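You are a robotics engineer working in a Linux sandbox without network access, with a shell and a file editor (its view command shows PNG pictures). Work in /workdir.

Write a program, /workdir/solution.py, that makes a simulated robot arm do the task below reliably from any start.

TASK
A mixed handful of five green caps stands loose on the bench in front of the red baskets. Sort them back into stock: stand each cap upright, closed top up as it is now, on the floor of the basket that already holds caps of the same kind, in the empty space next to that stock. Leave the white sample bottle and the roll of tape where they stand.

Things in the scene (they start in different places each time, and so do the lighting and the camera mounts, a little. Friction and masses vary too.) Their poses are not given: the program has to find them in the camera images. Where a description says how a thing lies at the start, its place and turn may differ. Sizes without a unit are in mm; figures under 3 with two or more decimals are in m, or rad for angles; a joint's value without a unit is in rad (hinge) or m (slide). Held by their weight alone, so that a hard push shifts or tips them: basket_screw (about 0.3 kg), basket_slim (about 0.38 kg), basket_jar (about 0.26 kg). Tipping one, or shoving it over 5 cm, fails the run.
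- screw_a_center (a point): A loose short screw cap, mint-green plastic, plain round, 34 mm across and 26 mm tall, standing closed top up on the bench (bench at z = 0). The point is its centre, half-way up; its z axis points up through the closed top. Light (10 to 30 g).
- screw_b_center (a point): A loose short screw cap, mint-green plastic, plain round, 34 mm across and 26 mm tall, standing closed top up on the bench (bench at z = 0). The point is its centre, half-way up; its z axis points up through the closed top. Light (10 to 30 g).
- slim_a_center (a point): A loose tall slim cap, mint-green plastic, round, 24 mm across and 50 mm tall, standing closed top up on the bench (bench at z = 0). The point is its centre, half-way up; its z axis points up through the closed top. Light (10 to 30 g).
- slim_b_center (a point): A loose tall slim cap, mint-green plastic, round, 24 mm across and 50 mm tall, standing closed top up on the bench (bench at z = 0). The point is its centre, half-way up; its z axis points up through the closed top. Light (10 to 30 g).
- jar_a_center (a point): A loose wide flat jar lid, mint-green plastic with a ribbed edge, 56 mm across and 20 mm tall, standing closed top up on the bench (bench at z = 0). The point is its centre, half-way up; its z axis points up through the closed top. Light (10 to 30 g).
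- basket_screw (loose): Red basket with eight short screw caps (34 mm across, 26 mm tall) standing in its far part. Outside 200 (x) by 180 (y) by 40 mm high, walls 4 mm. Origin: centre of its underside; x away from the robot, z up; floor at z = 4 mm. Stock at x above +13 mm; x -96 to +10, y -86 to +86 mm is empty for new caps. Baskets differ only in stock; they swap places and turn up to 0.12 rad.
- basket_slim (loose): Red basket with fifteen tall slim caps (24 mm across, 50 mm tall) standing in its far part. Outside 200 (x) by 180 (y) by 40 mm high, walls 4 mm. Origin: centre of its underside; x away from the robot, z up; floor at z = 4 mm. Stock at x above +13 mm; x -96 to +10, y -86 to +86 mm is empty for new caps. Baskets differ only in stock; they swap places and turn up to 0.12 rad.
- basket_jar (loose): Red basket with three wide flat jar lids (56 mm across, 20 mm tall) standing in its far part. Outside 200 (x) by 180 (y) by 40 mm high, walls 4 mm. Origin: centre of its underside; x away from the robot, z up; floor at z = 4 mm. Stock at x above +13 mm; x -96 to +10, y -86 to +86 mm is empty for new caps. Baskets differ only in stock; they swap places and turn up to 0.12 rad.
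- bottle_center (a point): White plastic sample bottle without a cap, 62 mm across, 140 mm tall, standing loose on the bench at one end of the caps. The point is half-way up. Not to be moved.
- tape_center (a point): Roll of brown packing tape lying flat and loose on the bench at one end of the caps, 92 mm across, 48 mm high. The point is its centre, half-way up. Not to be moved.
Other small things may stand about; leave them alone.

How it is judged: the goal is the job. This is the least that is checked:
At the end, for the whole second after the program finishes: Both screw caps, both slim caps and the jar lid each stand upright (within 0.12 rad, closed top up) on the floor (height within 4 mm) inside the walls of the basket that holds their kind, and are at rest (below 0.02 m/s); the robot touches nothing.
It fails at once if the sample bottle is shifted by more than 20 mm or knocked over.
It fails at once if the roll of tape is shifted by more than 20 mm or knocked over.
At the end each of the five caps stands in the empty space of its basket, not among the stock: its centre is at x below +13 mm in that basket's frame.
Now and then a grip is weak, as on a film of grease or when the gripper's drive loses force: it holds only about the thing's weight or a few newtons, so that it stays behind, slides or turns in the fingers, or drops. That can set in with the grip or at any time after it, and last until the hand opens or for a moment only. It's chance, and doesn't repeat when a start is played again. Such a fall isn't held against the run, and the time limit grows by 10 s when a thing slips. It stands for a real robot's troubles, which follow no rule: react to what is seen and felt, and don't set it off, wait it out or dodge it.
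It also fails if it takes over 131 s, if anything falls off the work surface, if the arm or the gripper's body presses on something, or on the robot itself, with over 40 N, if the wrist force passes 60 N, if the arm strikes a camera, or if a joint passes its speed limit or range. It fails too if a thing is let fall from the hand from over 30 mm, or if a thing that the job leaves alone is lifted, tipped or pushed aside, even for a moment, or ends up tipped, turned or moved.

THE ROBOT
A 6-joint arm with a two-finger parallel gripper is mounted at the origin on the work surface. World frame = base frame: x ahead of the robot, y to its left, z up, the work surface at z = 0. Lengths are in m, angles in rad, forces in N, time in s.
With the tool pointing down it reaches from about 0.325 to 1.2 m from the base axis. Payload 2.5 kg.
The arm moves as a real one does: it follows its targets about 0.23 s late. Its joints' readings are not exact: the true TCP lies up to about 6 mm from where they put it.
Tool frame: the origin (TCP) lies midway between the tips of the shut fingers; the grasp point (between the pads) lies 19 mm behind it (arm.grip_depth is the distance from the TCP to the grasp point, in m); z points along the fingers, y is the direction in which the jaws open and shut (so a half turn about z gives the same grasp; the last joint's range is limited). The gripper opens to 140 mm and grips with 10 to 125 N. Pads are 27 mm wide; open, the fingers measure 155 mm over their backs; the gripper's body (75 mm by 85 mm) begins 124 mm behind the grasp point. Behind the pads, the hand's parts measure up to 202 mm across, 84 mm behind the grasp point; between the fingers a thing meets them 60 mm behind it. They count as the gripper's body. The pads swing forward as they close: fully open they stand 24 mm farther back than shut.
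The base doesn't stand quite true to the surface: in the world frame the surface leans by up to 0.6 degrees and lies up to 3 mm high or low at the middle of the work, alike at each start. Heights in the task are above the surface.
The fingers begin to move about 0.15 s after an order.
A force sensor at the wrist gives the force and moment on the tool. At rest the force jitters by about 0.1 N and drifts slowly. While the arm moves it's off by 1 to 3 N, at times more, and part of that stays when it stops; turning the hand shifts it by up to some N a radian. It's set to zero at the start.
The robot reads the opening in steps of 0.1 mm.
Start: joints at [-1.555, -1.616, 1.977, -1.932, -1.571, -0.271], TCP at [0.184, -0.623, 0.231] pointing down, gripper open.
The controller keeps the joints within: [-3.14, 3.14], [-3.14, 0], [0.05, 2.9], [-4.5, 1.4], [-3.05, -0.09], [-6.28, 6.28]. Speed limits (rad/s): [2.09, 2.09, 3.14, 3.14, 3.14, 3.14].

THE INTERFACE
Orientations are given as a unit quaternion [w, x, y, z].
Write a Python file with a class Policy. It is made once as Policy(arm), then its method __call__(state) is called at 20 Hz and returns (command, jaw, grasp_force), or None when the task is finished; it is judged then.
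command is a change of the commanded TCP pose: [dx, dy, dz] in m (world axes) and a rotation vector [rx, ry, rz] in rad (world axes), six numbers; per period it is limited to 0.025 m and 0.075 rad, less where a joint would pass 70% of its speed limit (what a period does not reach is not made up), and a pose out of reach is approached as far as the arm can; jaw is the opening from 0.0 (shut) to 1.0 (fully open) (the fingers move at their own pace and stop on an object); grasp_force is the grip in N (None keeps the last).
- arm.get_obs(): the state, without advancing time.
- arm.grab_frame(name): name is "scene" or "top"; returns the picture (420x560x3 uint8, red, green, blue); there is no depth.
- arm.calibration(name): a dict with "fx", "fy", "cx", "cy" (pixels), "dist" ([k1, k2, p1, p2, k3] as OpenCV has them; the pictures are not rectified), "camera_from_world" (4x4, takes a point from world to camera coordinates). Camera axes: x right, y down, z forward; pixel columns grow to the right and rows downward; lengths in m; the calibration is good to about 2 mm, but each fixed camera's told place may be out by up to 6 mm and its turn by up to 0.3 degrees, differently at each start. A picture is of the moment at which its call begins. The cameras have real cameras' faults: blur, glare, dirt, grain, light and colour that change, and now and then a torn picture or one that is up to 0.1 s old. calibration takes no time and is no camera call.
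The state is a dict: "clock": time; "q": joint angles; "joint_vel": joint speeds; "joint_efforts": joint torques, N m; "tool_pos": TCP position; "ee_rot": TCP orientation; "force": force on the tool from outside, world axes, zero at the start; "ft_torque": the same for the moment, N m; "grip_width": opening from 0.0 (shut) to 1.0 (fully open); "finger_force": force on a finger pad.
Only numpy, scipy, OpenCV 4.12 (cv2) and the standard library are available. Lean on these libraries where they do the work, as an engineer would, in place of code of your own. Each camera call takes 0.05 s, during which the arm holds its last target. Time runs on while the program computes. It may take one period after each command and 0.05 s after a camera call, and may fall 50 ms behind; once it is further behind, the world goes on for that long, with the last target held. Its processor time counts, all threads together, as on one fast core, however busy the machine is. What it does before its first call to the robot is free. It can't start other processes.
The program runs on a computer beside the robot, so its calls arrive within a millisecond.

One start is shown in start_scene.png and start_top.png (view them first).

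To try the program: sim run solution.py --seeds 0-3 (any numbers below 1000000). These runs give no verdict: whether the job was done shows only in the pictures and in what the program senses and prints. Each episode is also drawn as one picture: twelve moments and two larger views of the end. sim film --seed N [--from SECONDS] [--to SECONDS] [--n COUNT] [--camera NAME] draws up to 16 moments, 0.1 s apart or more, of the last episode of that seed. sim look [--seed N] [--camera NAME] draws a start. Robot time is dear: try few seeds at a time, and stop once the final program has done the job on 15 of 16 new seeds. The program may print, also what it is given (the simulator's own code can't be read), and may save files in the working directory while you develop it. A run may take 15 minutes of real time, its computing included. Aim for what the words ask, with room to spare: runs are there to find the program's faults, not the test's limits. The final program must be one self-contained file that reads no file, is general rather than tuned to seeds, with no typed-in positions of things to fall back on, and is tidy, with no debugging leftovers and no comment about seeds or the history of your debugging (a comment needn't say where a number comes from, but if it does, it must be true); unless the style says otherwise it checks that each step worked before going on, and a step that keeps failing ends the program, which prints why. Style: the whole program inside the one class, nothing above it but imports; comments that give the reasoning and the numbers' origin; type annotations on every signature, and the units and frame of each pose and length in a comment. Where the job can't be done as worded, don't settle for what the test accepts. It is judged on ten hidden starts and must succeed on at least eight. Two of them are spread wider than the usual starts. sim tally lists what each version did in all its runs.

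```bash
cd /workdir; ls -la; sim --help; nproc; python3 -c "import cv2,scipy,numpy;print(cv2.__version__,scipy.__version__,numpy.__version__)"
```

View /workdir/start_scene.png

View /workdir/start_top.png

```text
total 540
drwxr-xr-x  3 agent agent   4096 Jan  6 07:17 .
drwxr-xr-x 23 root  root    4096 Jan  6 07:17 ..
drwxr-xr-x  2 agent agent   4096 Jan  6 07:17 pics
-rw-r--r--  1 agent agent 268386 Jan  1  1970 start_scene.png
-rw-r--r--  1 agent agent 266668 Jan  1  1970 start_top.png
usage: sim [-h] {run,look,film,tally} ...

positional arguments:
  {run,look,film,tally}

options:
  -h, --help            show this help message and exit
4
4.12.0 1.16.1 2.3.5
```

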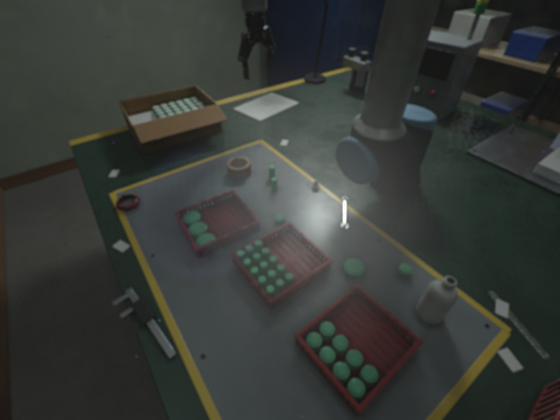

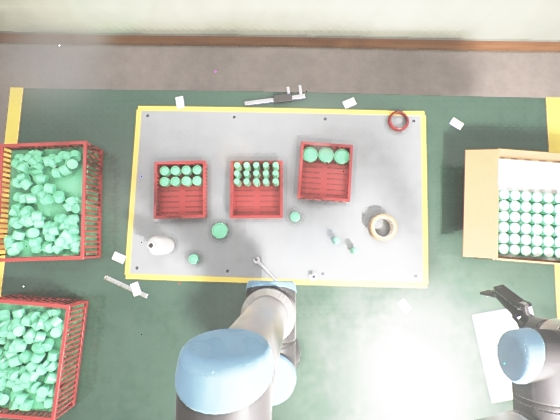

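```bash
cd /workdir; for c in run look film tally; do sim $c --help; done; ls pics
mkdir -p data; cat > probe.py <<'E'
import numpy as np, pickle, time, os
class Policy:
    def __init__(s,arm):
        s.arm=arm
    def __call__(s,st):
        d={'st':st,'cal':{n:s.arm.calibration(n) for n in('scene','top')},'scene':[],'top':[]}
        for i in range(6):
            for n in('scene','top'): d[n].append(s.arm.grab_frame(n))
        print(st, d['cal'], s.arm.grip_depth, [a for a in dir(s.arm)])
        pickle.dump(d,open('/workdir/data/p_%d.pkl'%(time.time()*1000),'wb'))
        return None
E
sim run probe.py --seeds 0; ls data pics
```

```text
usage: sim run [-h] [--seeds SEEDS] [--film] program

positional arguments:
  program

options:
  -h, --help     show this help message and exit
  --seeds SEEDS
  --film
usage: sim look [-h] [--seed SEED] [--camera CAMERA]

options:
  -h, --help       show this help message and exit
  --seed SEED
  --camera CAMERA
usage: sim film [-h] [--seed SEED] [--from START] [--to STOP] [--n N]
                [--camera CAMERA]

options:
  -h, --help       show this help message and exit
  --seed SEED
  --from START
  --to STOP
  --n N
  --camera CAMERA
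usage: sim tally [-h] [program]

positional arguments:
  program

options:
  -h, --help  show this help message and exit
seed 0: ran (1.9 s)
  peaks (forces smoothed over 0.04 s; joint_speed as a share of its limit): {'wrist_N': 0.04, 'joint_speed': 0.0}
  printed:
    {'clock': 0.0, 'q': array([-1.55501895, -1.61631037,  1.97743612, -1.93189257, -1.57080064,
           -0.27104918]), 'joint_vel': array([ 0.00100842, -0.00052821, -0.0009504 , -0.00163167, -0.0012411 ,
           -0.00015033]), 'joint_efforts': array([ 2.02450841e-01, -4.02586930e+01, -4.45964669e+01, -4.26114985e+00,
            4.62409182e-03,  6.85496926e-03]), 'tool_pos': array([ 0.18385726, -0.62344612,  0.23119559]), 'ee_rot': array([-1.03531464e-05,  8.00908813e-01, -5.98786333e-01, -1.07262230e-05]), 'force': array([0., 0., 0.]), 'ft_torque': array([-3.53822738e-05, -4.97839896e-04,  3.01148531e-04]), 'finger_force': 0.0, 'grip_width': 1.0001} {'scene': {'fx': 293.0, 'fy': 293.0, 'cx': 283.25, 'cy': 209.5, 'dist': array([-0.0212,  0.    ,  0.    ,  0.    ,  0.    ]), 'camera_from_world': array([[-0.82986265,  0.55777364,  0.01471582,  0.41711663],
           [ 0.39200076,  0.60158658, -0.69600933, -0.12289995],
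           [-0.3970685 , -0.57182353, -0.71788192,  1.09525997],
           [ 0.        ,  0.        ,  0.        ,  1.        ]])}, 'top': {'fx': 341.29375, 'fy': 340.95250000000004, 'cx': 281.18875, 'cy': 210.34875, 'dist': array([-5.334e-02,  6.130e-02,  9.000e-05,  2.300e-04, -2.032e-02]), 'camera_from_world': array([[-7.32989202e-03, -9.99973108e-01, -2.34945553e-04,
            -4.55986354e-02],
           [-9.93692390e-01,  7.31014532e-03, -1.11901723e-01,
             5.01133686e-01],
           [ 1.11900432e-01, -5.86763941e-04, -9.93719251e-01,
             1.16750603e+00],
           [ 0.00000000e+00,  0.00000000e+00,  0.00000000e+00,
             1.00000000e+00]])}} 0.0188 ['PlanningError', '__class__', '__delattr__', '__dict__', '__dir__', '__doc__', '__eq__', '__format__', '__ge__', '__getattribute__', '__getstate__', '__gt__', '__hash__', '__init__', '__init_subclass__', '__le__', '__lt__', '__module__', '__ne__', '__new__', '__reduce__', '__reduce_ex__', '__repr__', '__setattr__', '__sizeof__', '__str__', '__subclasshook__', '__weakref__', 'calibration', 'get_obs', 'grab_frame', 'grip_depth']
1 run
data:
p_1799219903365.pkl

pics:
```

```bash
cd /workdir; sed -i '/print(st/d' probe.py; mv data/p_*.pkl data/s0.pkl; for s in 1 2 3 4 5 6 7; do sim run probe.py --seeds $s >/dev/null; mv data/p_*.pkl data/s$s.pkl; done; ls . data pics
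cat > v.py <<'E'
import pickle,cv2,numpy as np
T=[];S=[]
for s in range(8):
    d=pickle.load(open(f'data/s{s}.pkl','rb'))
    for n in('top','scene'):
        M=d['cal'][n]['camera_from_world'];print(s,n,(-M[:3,:3].T@M[:3,3]).round(4),M[2,:3].round(3),d['cal'][n]['fx'])
    print(d['st']['tool_pos'])
    T.append(cv2.resize(d['top'][0][80:320,100:460],None,fx=2.4,fy=2.4,interpolation=cv2.INTER_CUBIC));S.append(d['scene'][0])
cv2.imwrite('t0.png',np.vstack([np.hstack(T[i:i+2]) for i in(0,2)])[...,::-1])
cv2.imwrite('t1.png',np.vstack([np.hstack(T[i:i+2]) for i in(4,6)])[...,::-1])
cv2.imwrite('s0.png',np.vstack([np.hstack(S[i:i+3]) for i in(1,4)])[...,::-1])
E
python3 v.py
```

View /workdir/t0.png

View /workdir/t1.png

View /workdir/s0.png

```text
.:
data
pics
probe.py
start_scene.png
start_top.png

data:
s0.pkl
s1.pkl
s2.pkl
s3.pkl
s4.pkl
s5.pkl
s6.pkl
s7.pkl

pics:
0 top [ 0.367  -0.0486  1.2162] [ 0.112 -0.001 -0.994] 341.29375
0 scene [0.8292 0.4676 0.6946] [-0.397 -0.572 -0.718] 293.0
[ 0.18385726 -0.62344612  0.23119559]
1 top [ 0.3487 -0.0384  1.2381] [ 0.12   0.002 -0.993] 341.29375
1 scene [0.8322 0.444  0.6577] [-0.417 -0.564 -0.712] 293.0
[ 0.18387433 -0.62346913  0.23120609]
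2 top [ 0.3601 -0.0219  1.2449] [ 0.116 -0.023 -0.993] 341.29375
2 scene [0.8478 0.4752 0.6793] [-0.399 -0.591 -0.701] 293.0
[ 0.18388433 -0.62344789  0.23119347]
3 top [ 0.3741 -0.0379  1.2435] [ 0.087  0.012 -0.996] 341.29375
3 scene [0.8477 0.4583 0.6815] [-0.402 -0.577 -0.711] 293.0
[ 0.1838908  -0.62346527  0.23121135]
4 top [ 0.3513 -0.0507  1.2391] [ 0.125  0.02  -0.992] 341.29375
4 scene [0.8443 0.4833 0.6816] [-0.429 -0.577 -0.695] 293.0
[ 0.18387914 -0.62345036  0.2311957 ]
5 top [ 0.3604 -0.0271  1.2278] [ 0.107 -0.016 -0.994] 341.29375
5 scene [0.8356 0.4547 0.6819] [-0.389 -0.589 -0.708] 293.0
[ 0.18388413 -0.62347079  0.23122123]
6 top [ 0.3873 -0.0531  1.2299] [ 0.096  0.003 -0.995] 341.29375
6 scene [0.8311 0.4601 0.6876] [-0.401 -0.565 -0.721] 293.0
[ 0.18384692 -0.62346875  0.23122112]
7 top [ 0.3477 -0.0472  1.2208] [ 0.125  0.019 -0.992] 341.29375
7 scene [0.8213 0.4522 0.6567] [-0.395 -0.593 -0.702] 293.0
[ 0.18386595 -0.62348342  0.23121031]
```

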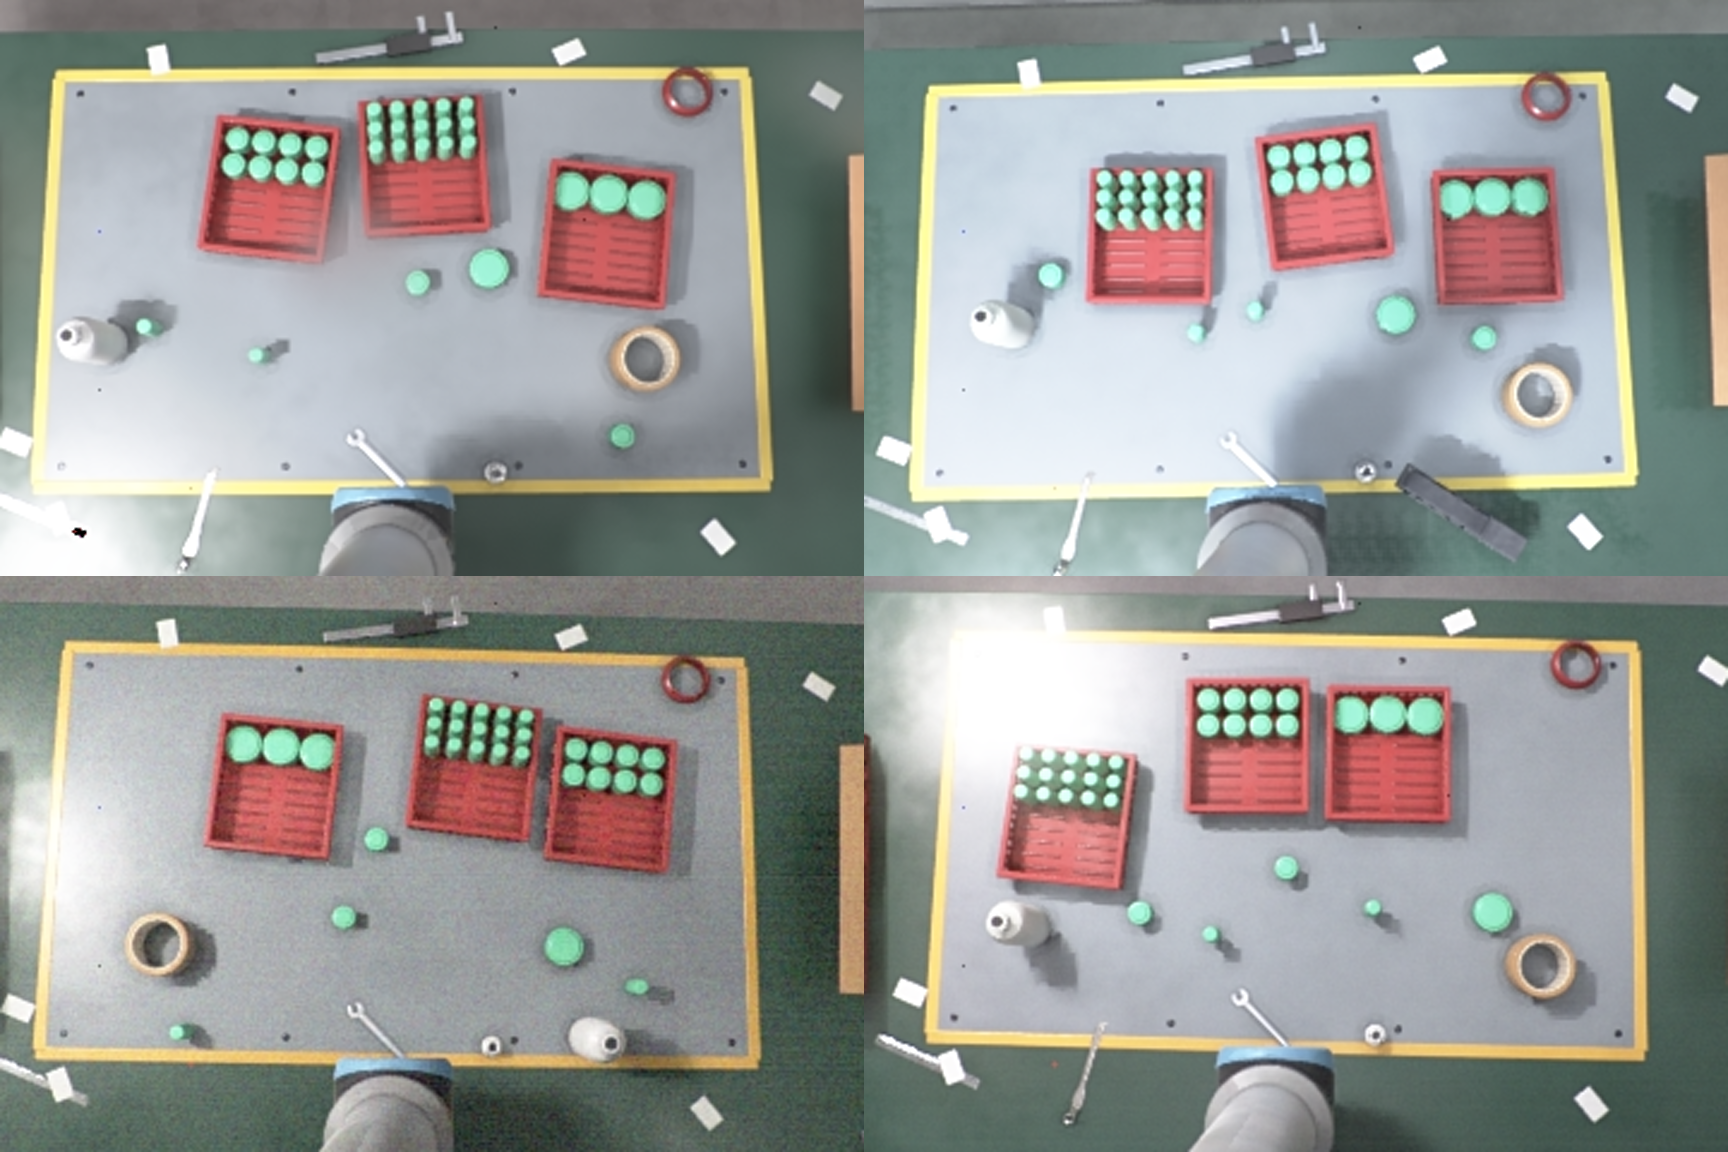

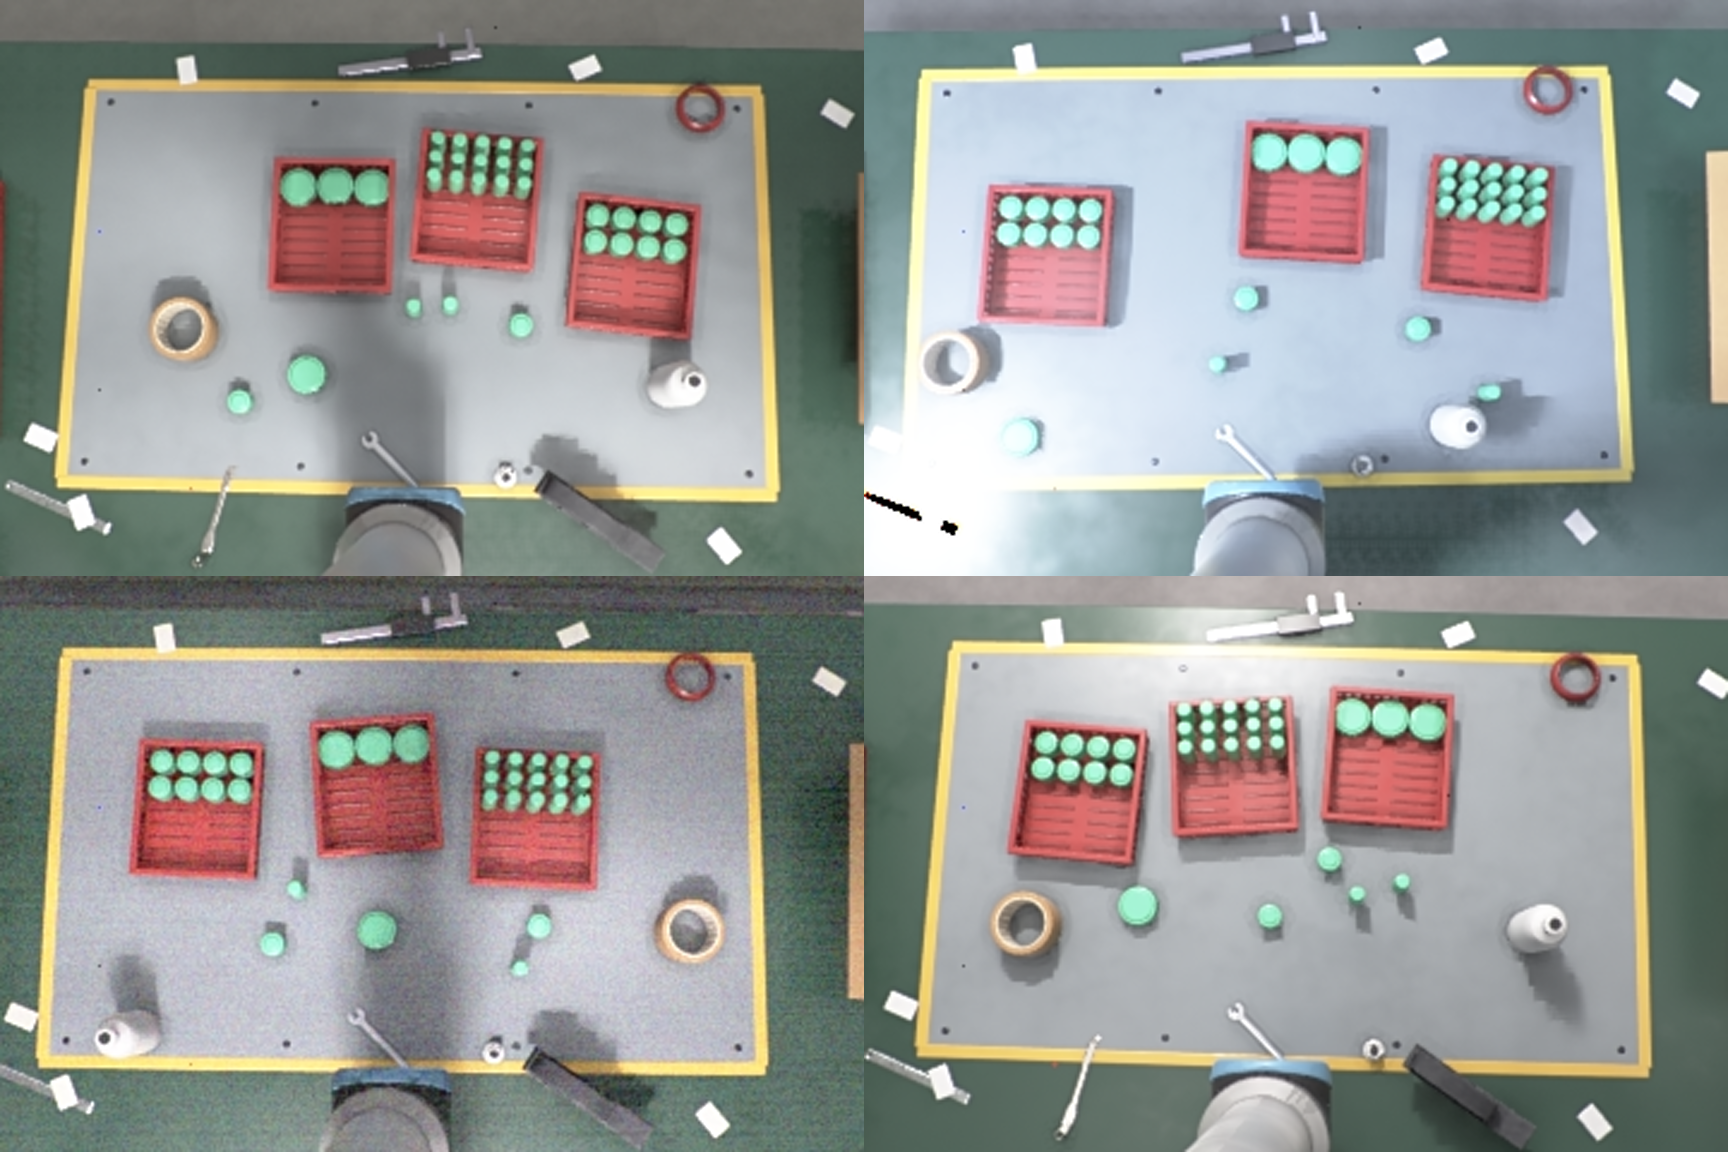

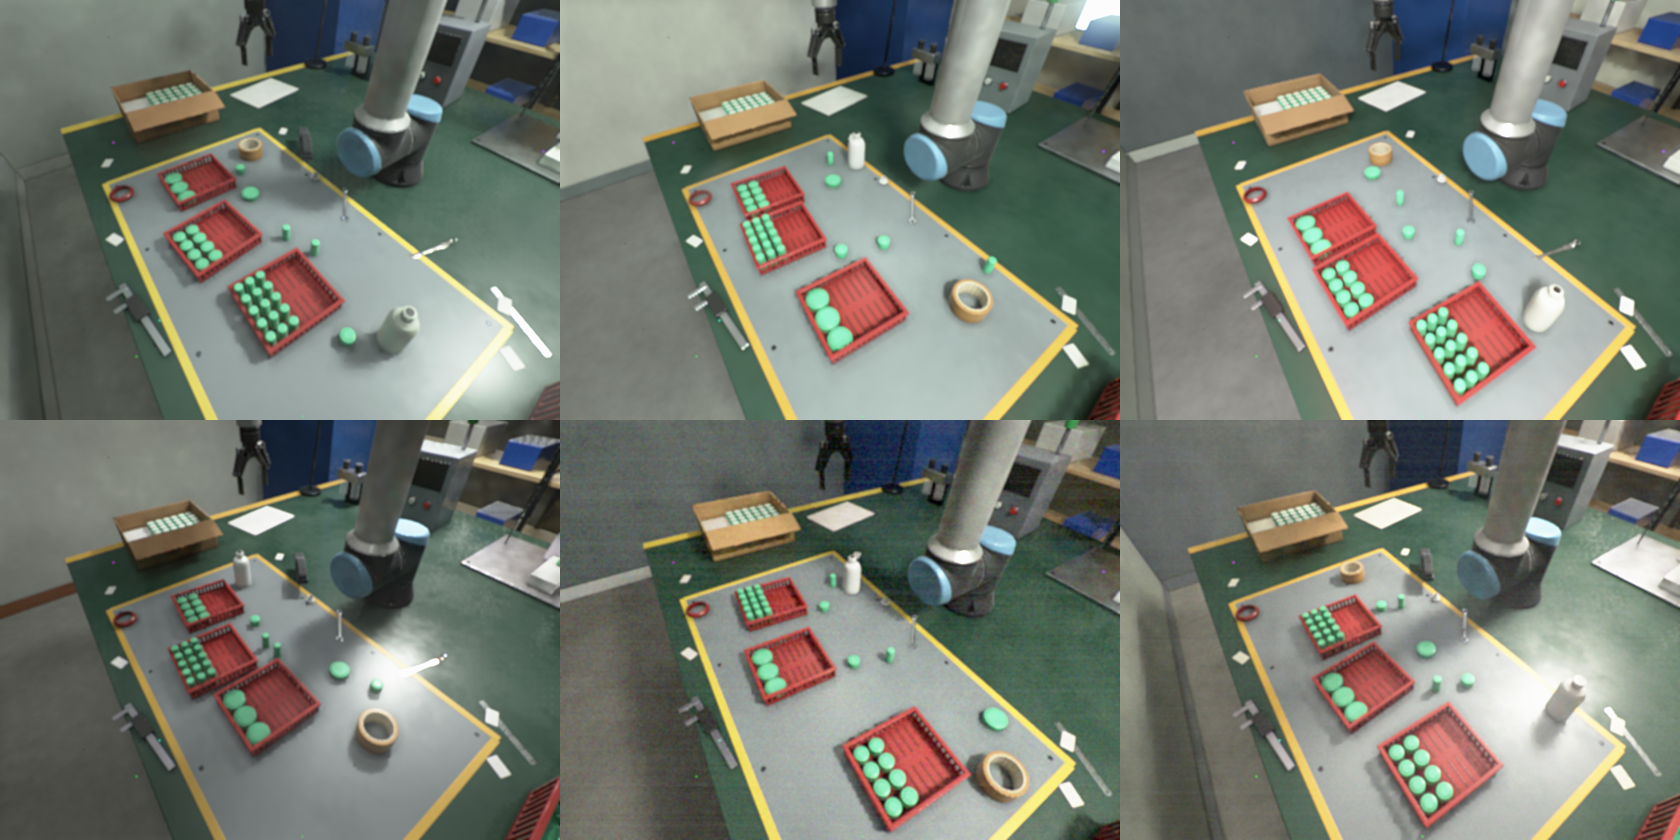

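```bash
cd /workdir; cat > v2.py <<'E'
import pickle,cv2,numpy as np
def proj(c,P):
    M=c['camera_from_world'];K=np.array([[c['fx'],0,c['cx']],[0,c['fy'],c['cy']],[0,0,1]])
    return cv2.projectPoints(P.reshape(-1,3),cv2.Rodrigues(M[:3,:3])[0],M[:3,3],K,c['dist'])[0].reshape(P.shape[:-1]+(2,)).astype('f4')
X,Y=np.meshgrid(np.arange(1.0,0.2,-.0015),np.arange(.65,-.65,-.0015),indexing='ij')
R=[]
for s in (0,5,2):
    d=pickle.load(open(f'data/s{s}.pkl','rb'));r=[]
    for n in('top','scene'):
        im=np.median(d[n],0).astype('u1')
        o=cv2.remap(im,proj(d['cal'][n],np.dstack([X,Y,X*0])),None,cv2.INTER_CUBIC)
        for x in np.arange(.3,1,.1): cv2.putText(o,'%.1f'%x,(0,int((1-x)/.0015)),0,.4,(255,0,0))
        for y in np.arange(-.6,.65,.1): cv2.putText(o,'|%.1f'%y,(int((.65-y)/.0015),12),0,.4,(255,0,0))
        r.append(o)
        print(s,n,[round(float(np.abs(f.astype(int)-im).mean()),1) for f in d[n]],[round(f.mean(),1) for f in d[n]])
    R.append(np.hstack(r))
cv2.imwrite('r.png',np.vstack(R)[...,::-1])
E
python3 v2.py
```

View /workdir/r.png

```text
0 top [0.1, 0.1, 0.1, 0.1, 0.1, 0.1] [np.float64(139.3), np.float64(139.3), np.float64(139.3), np.float64(139.3), np.float64(139.3), np.float64(139.3)]
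0 scene [6.5, 7.8, 9.5, 10.0, 8.4, 6.5] [np.float64(140.1), np.float64(140.5), np.float64(140.5), np.float64(144.0), np.float64(144.7), np.float64(140.9)]
5 top [0.1, 0.1, 0.1, 0.1, 0.1, 0.1] [np.float64(161.3), np.float64(161.3), np.float64(161.3), np.float64(161.3), np.float64(161.3), np.float64(161.3)]
5 scene [2.8, 2.8, 2.9, 2.9, 2.8, 2.8] [np.float64(109.0), np.float64(109.4), np.float64(109.9), np.float64(109.6), np.float64(109.2), np.float64(109.1)]
2 top [3.5, 3.5, 3.7, 3.8, 3.6, 3.4] [np.float64(121.0), np.float64(120.4), np.float64(120.1), np.float64(120.4), np.float64(120.7), np.float64(120.8)]
2 scene [1.4, 1.7, 2.1, 2.1, 1.7, 1.5] [np.float64(127.6), np.float64(126.9), np.float64(126.4), np.float64(126.7), np.float64(127.4), np.float64(127.7)]
```

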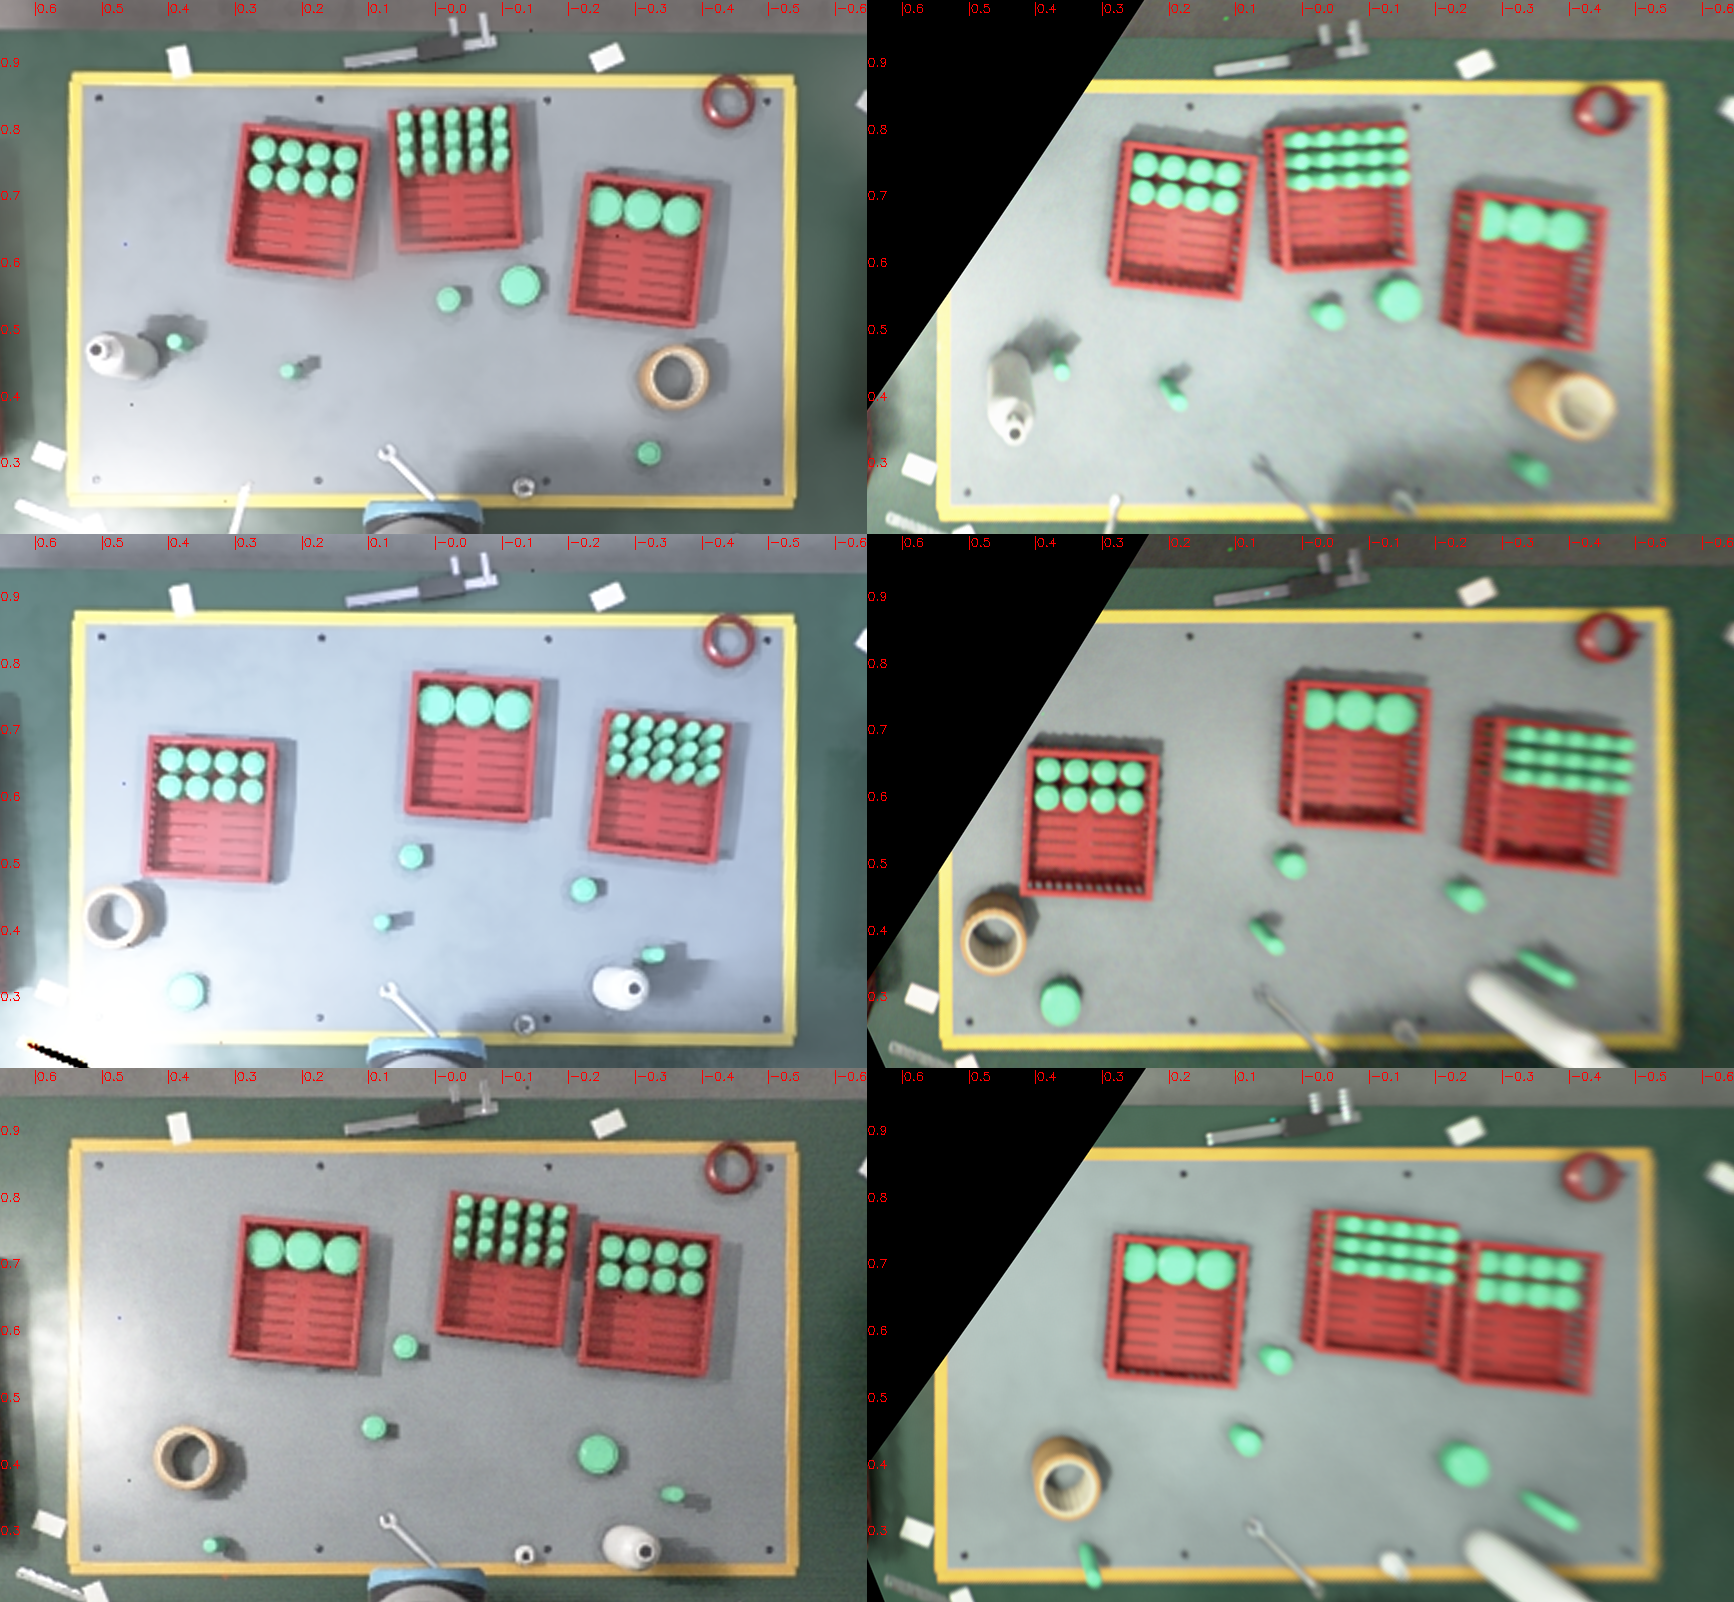

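```bash
cd /workdir; cat > v3.py <<'E'
import pickle,cv2,numpy as np
exec(open('v2.py').read().split('X,Y=')[0])
R=[]
for s,b in ((0,(.457,.447)),(5,(.317,-.267)),(2,(.277,-.283))):
    d=pickle.load(open(f'data/s{s}.pkl','rb'));r=[]
    for n in('top','scene'):
        im=np.median(d[n],0).astype('u1');c=d['cal'][n];M=c['camera_from_world'];C=-M[:3,:3].T@M[:3,3]
        if n=='top':
            X,Y=np.meshgrid(np.arange(.1,-.1,-.0005),np.arange(.1,-.1,-.0005),indexing='ij');P=np.dstack([X+b[0],Y+b[1],X*0+.14])
        else:
            u=np.array(b)-C[:2];u/=np.linalg.norm(u)
            Z,Y=np.meshgrid(np.arange(.17,-.03,-.0005),np.arange(.1,-.1,-.0005),indexing='ij');P=np.dstack([b[0]-u[1]*Y,b[1]+u[0]*Y,Z])
        r.append(cv2.remap(im,proj(c,P),None,cv2.INTER_CUBIC))
    Z,Y=np.meshgrid(np.arange(.3,-.05,-.000875),np.arange(.175,-.175,-.000875),indexing='ij');y=np.array([-.959,-.283])
    r.append(cv2.remap(im,proj(c,np.dstack([.184+y[0]*Y,-.623+y[1]*Y,Z+.231])),None,cv2.INTER_CUBIC)[:400,:400])
    R.append(np.hstack([x[:400,:400] for x in r]))
cv2.imwrite('r.png',np.vstack(R)[...,::-1])
E
python3 v3.py
```

View /workdir/r.png

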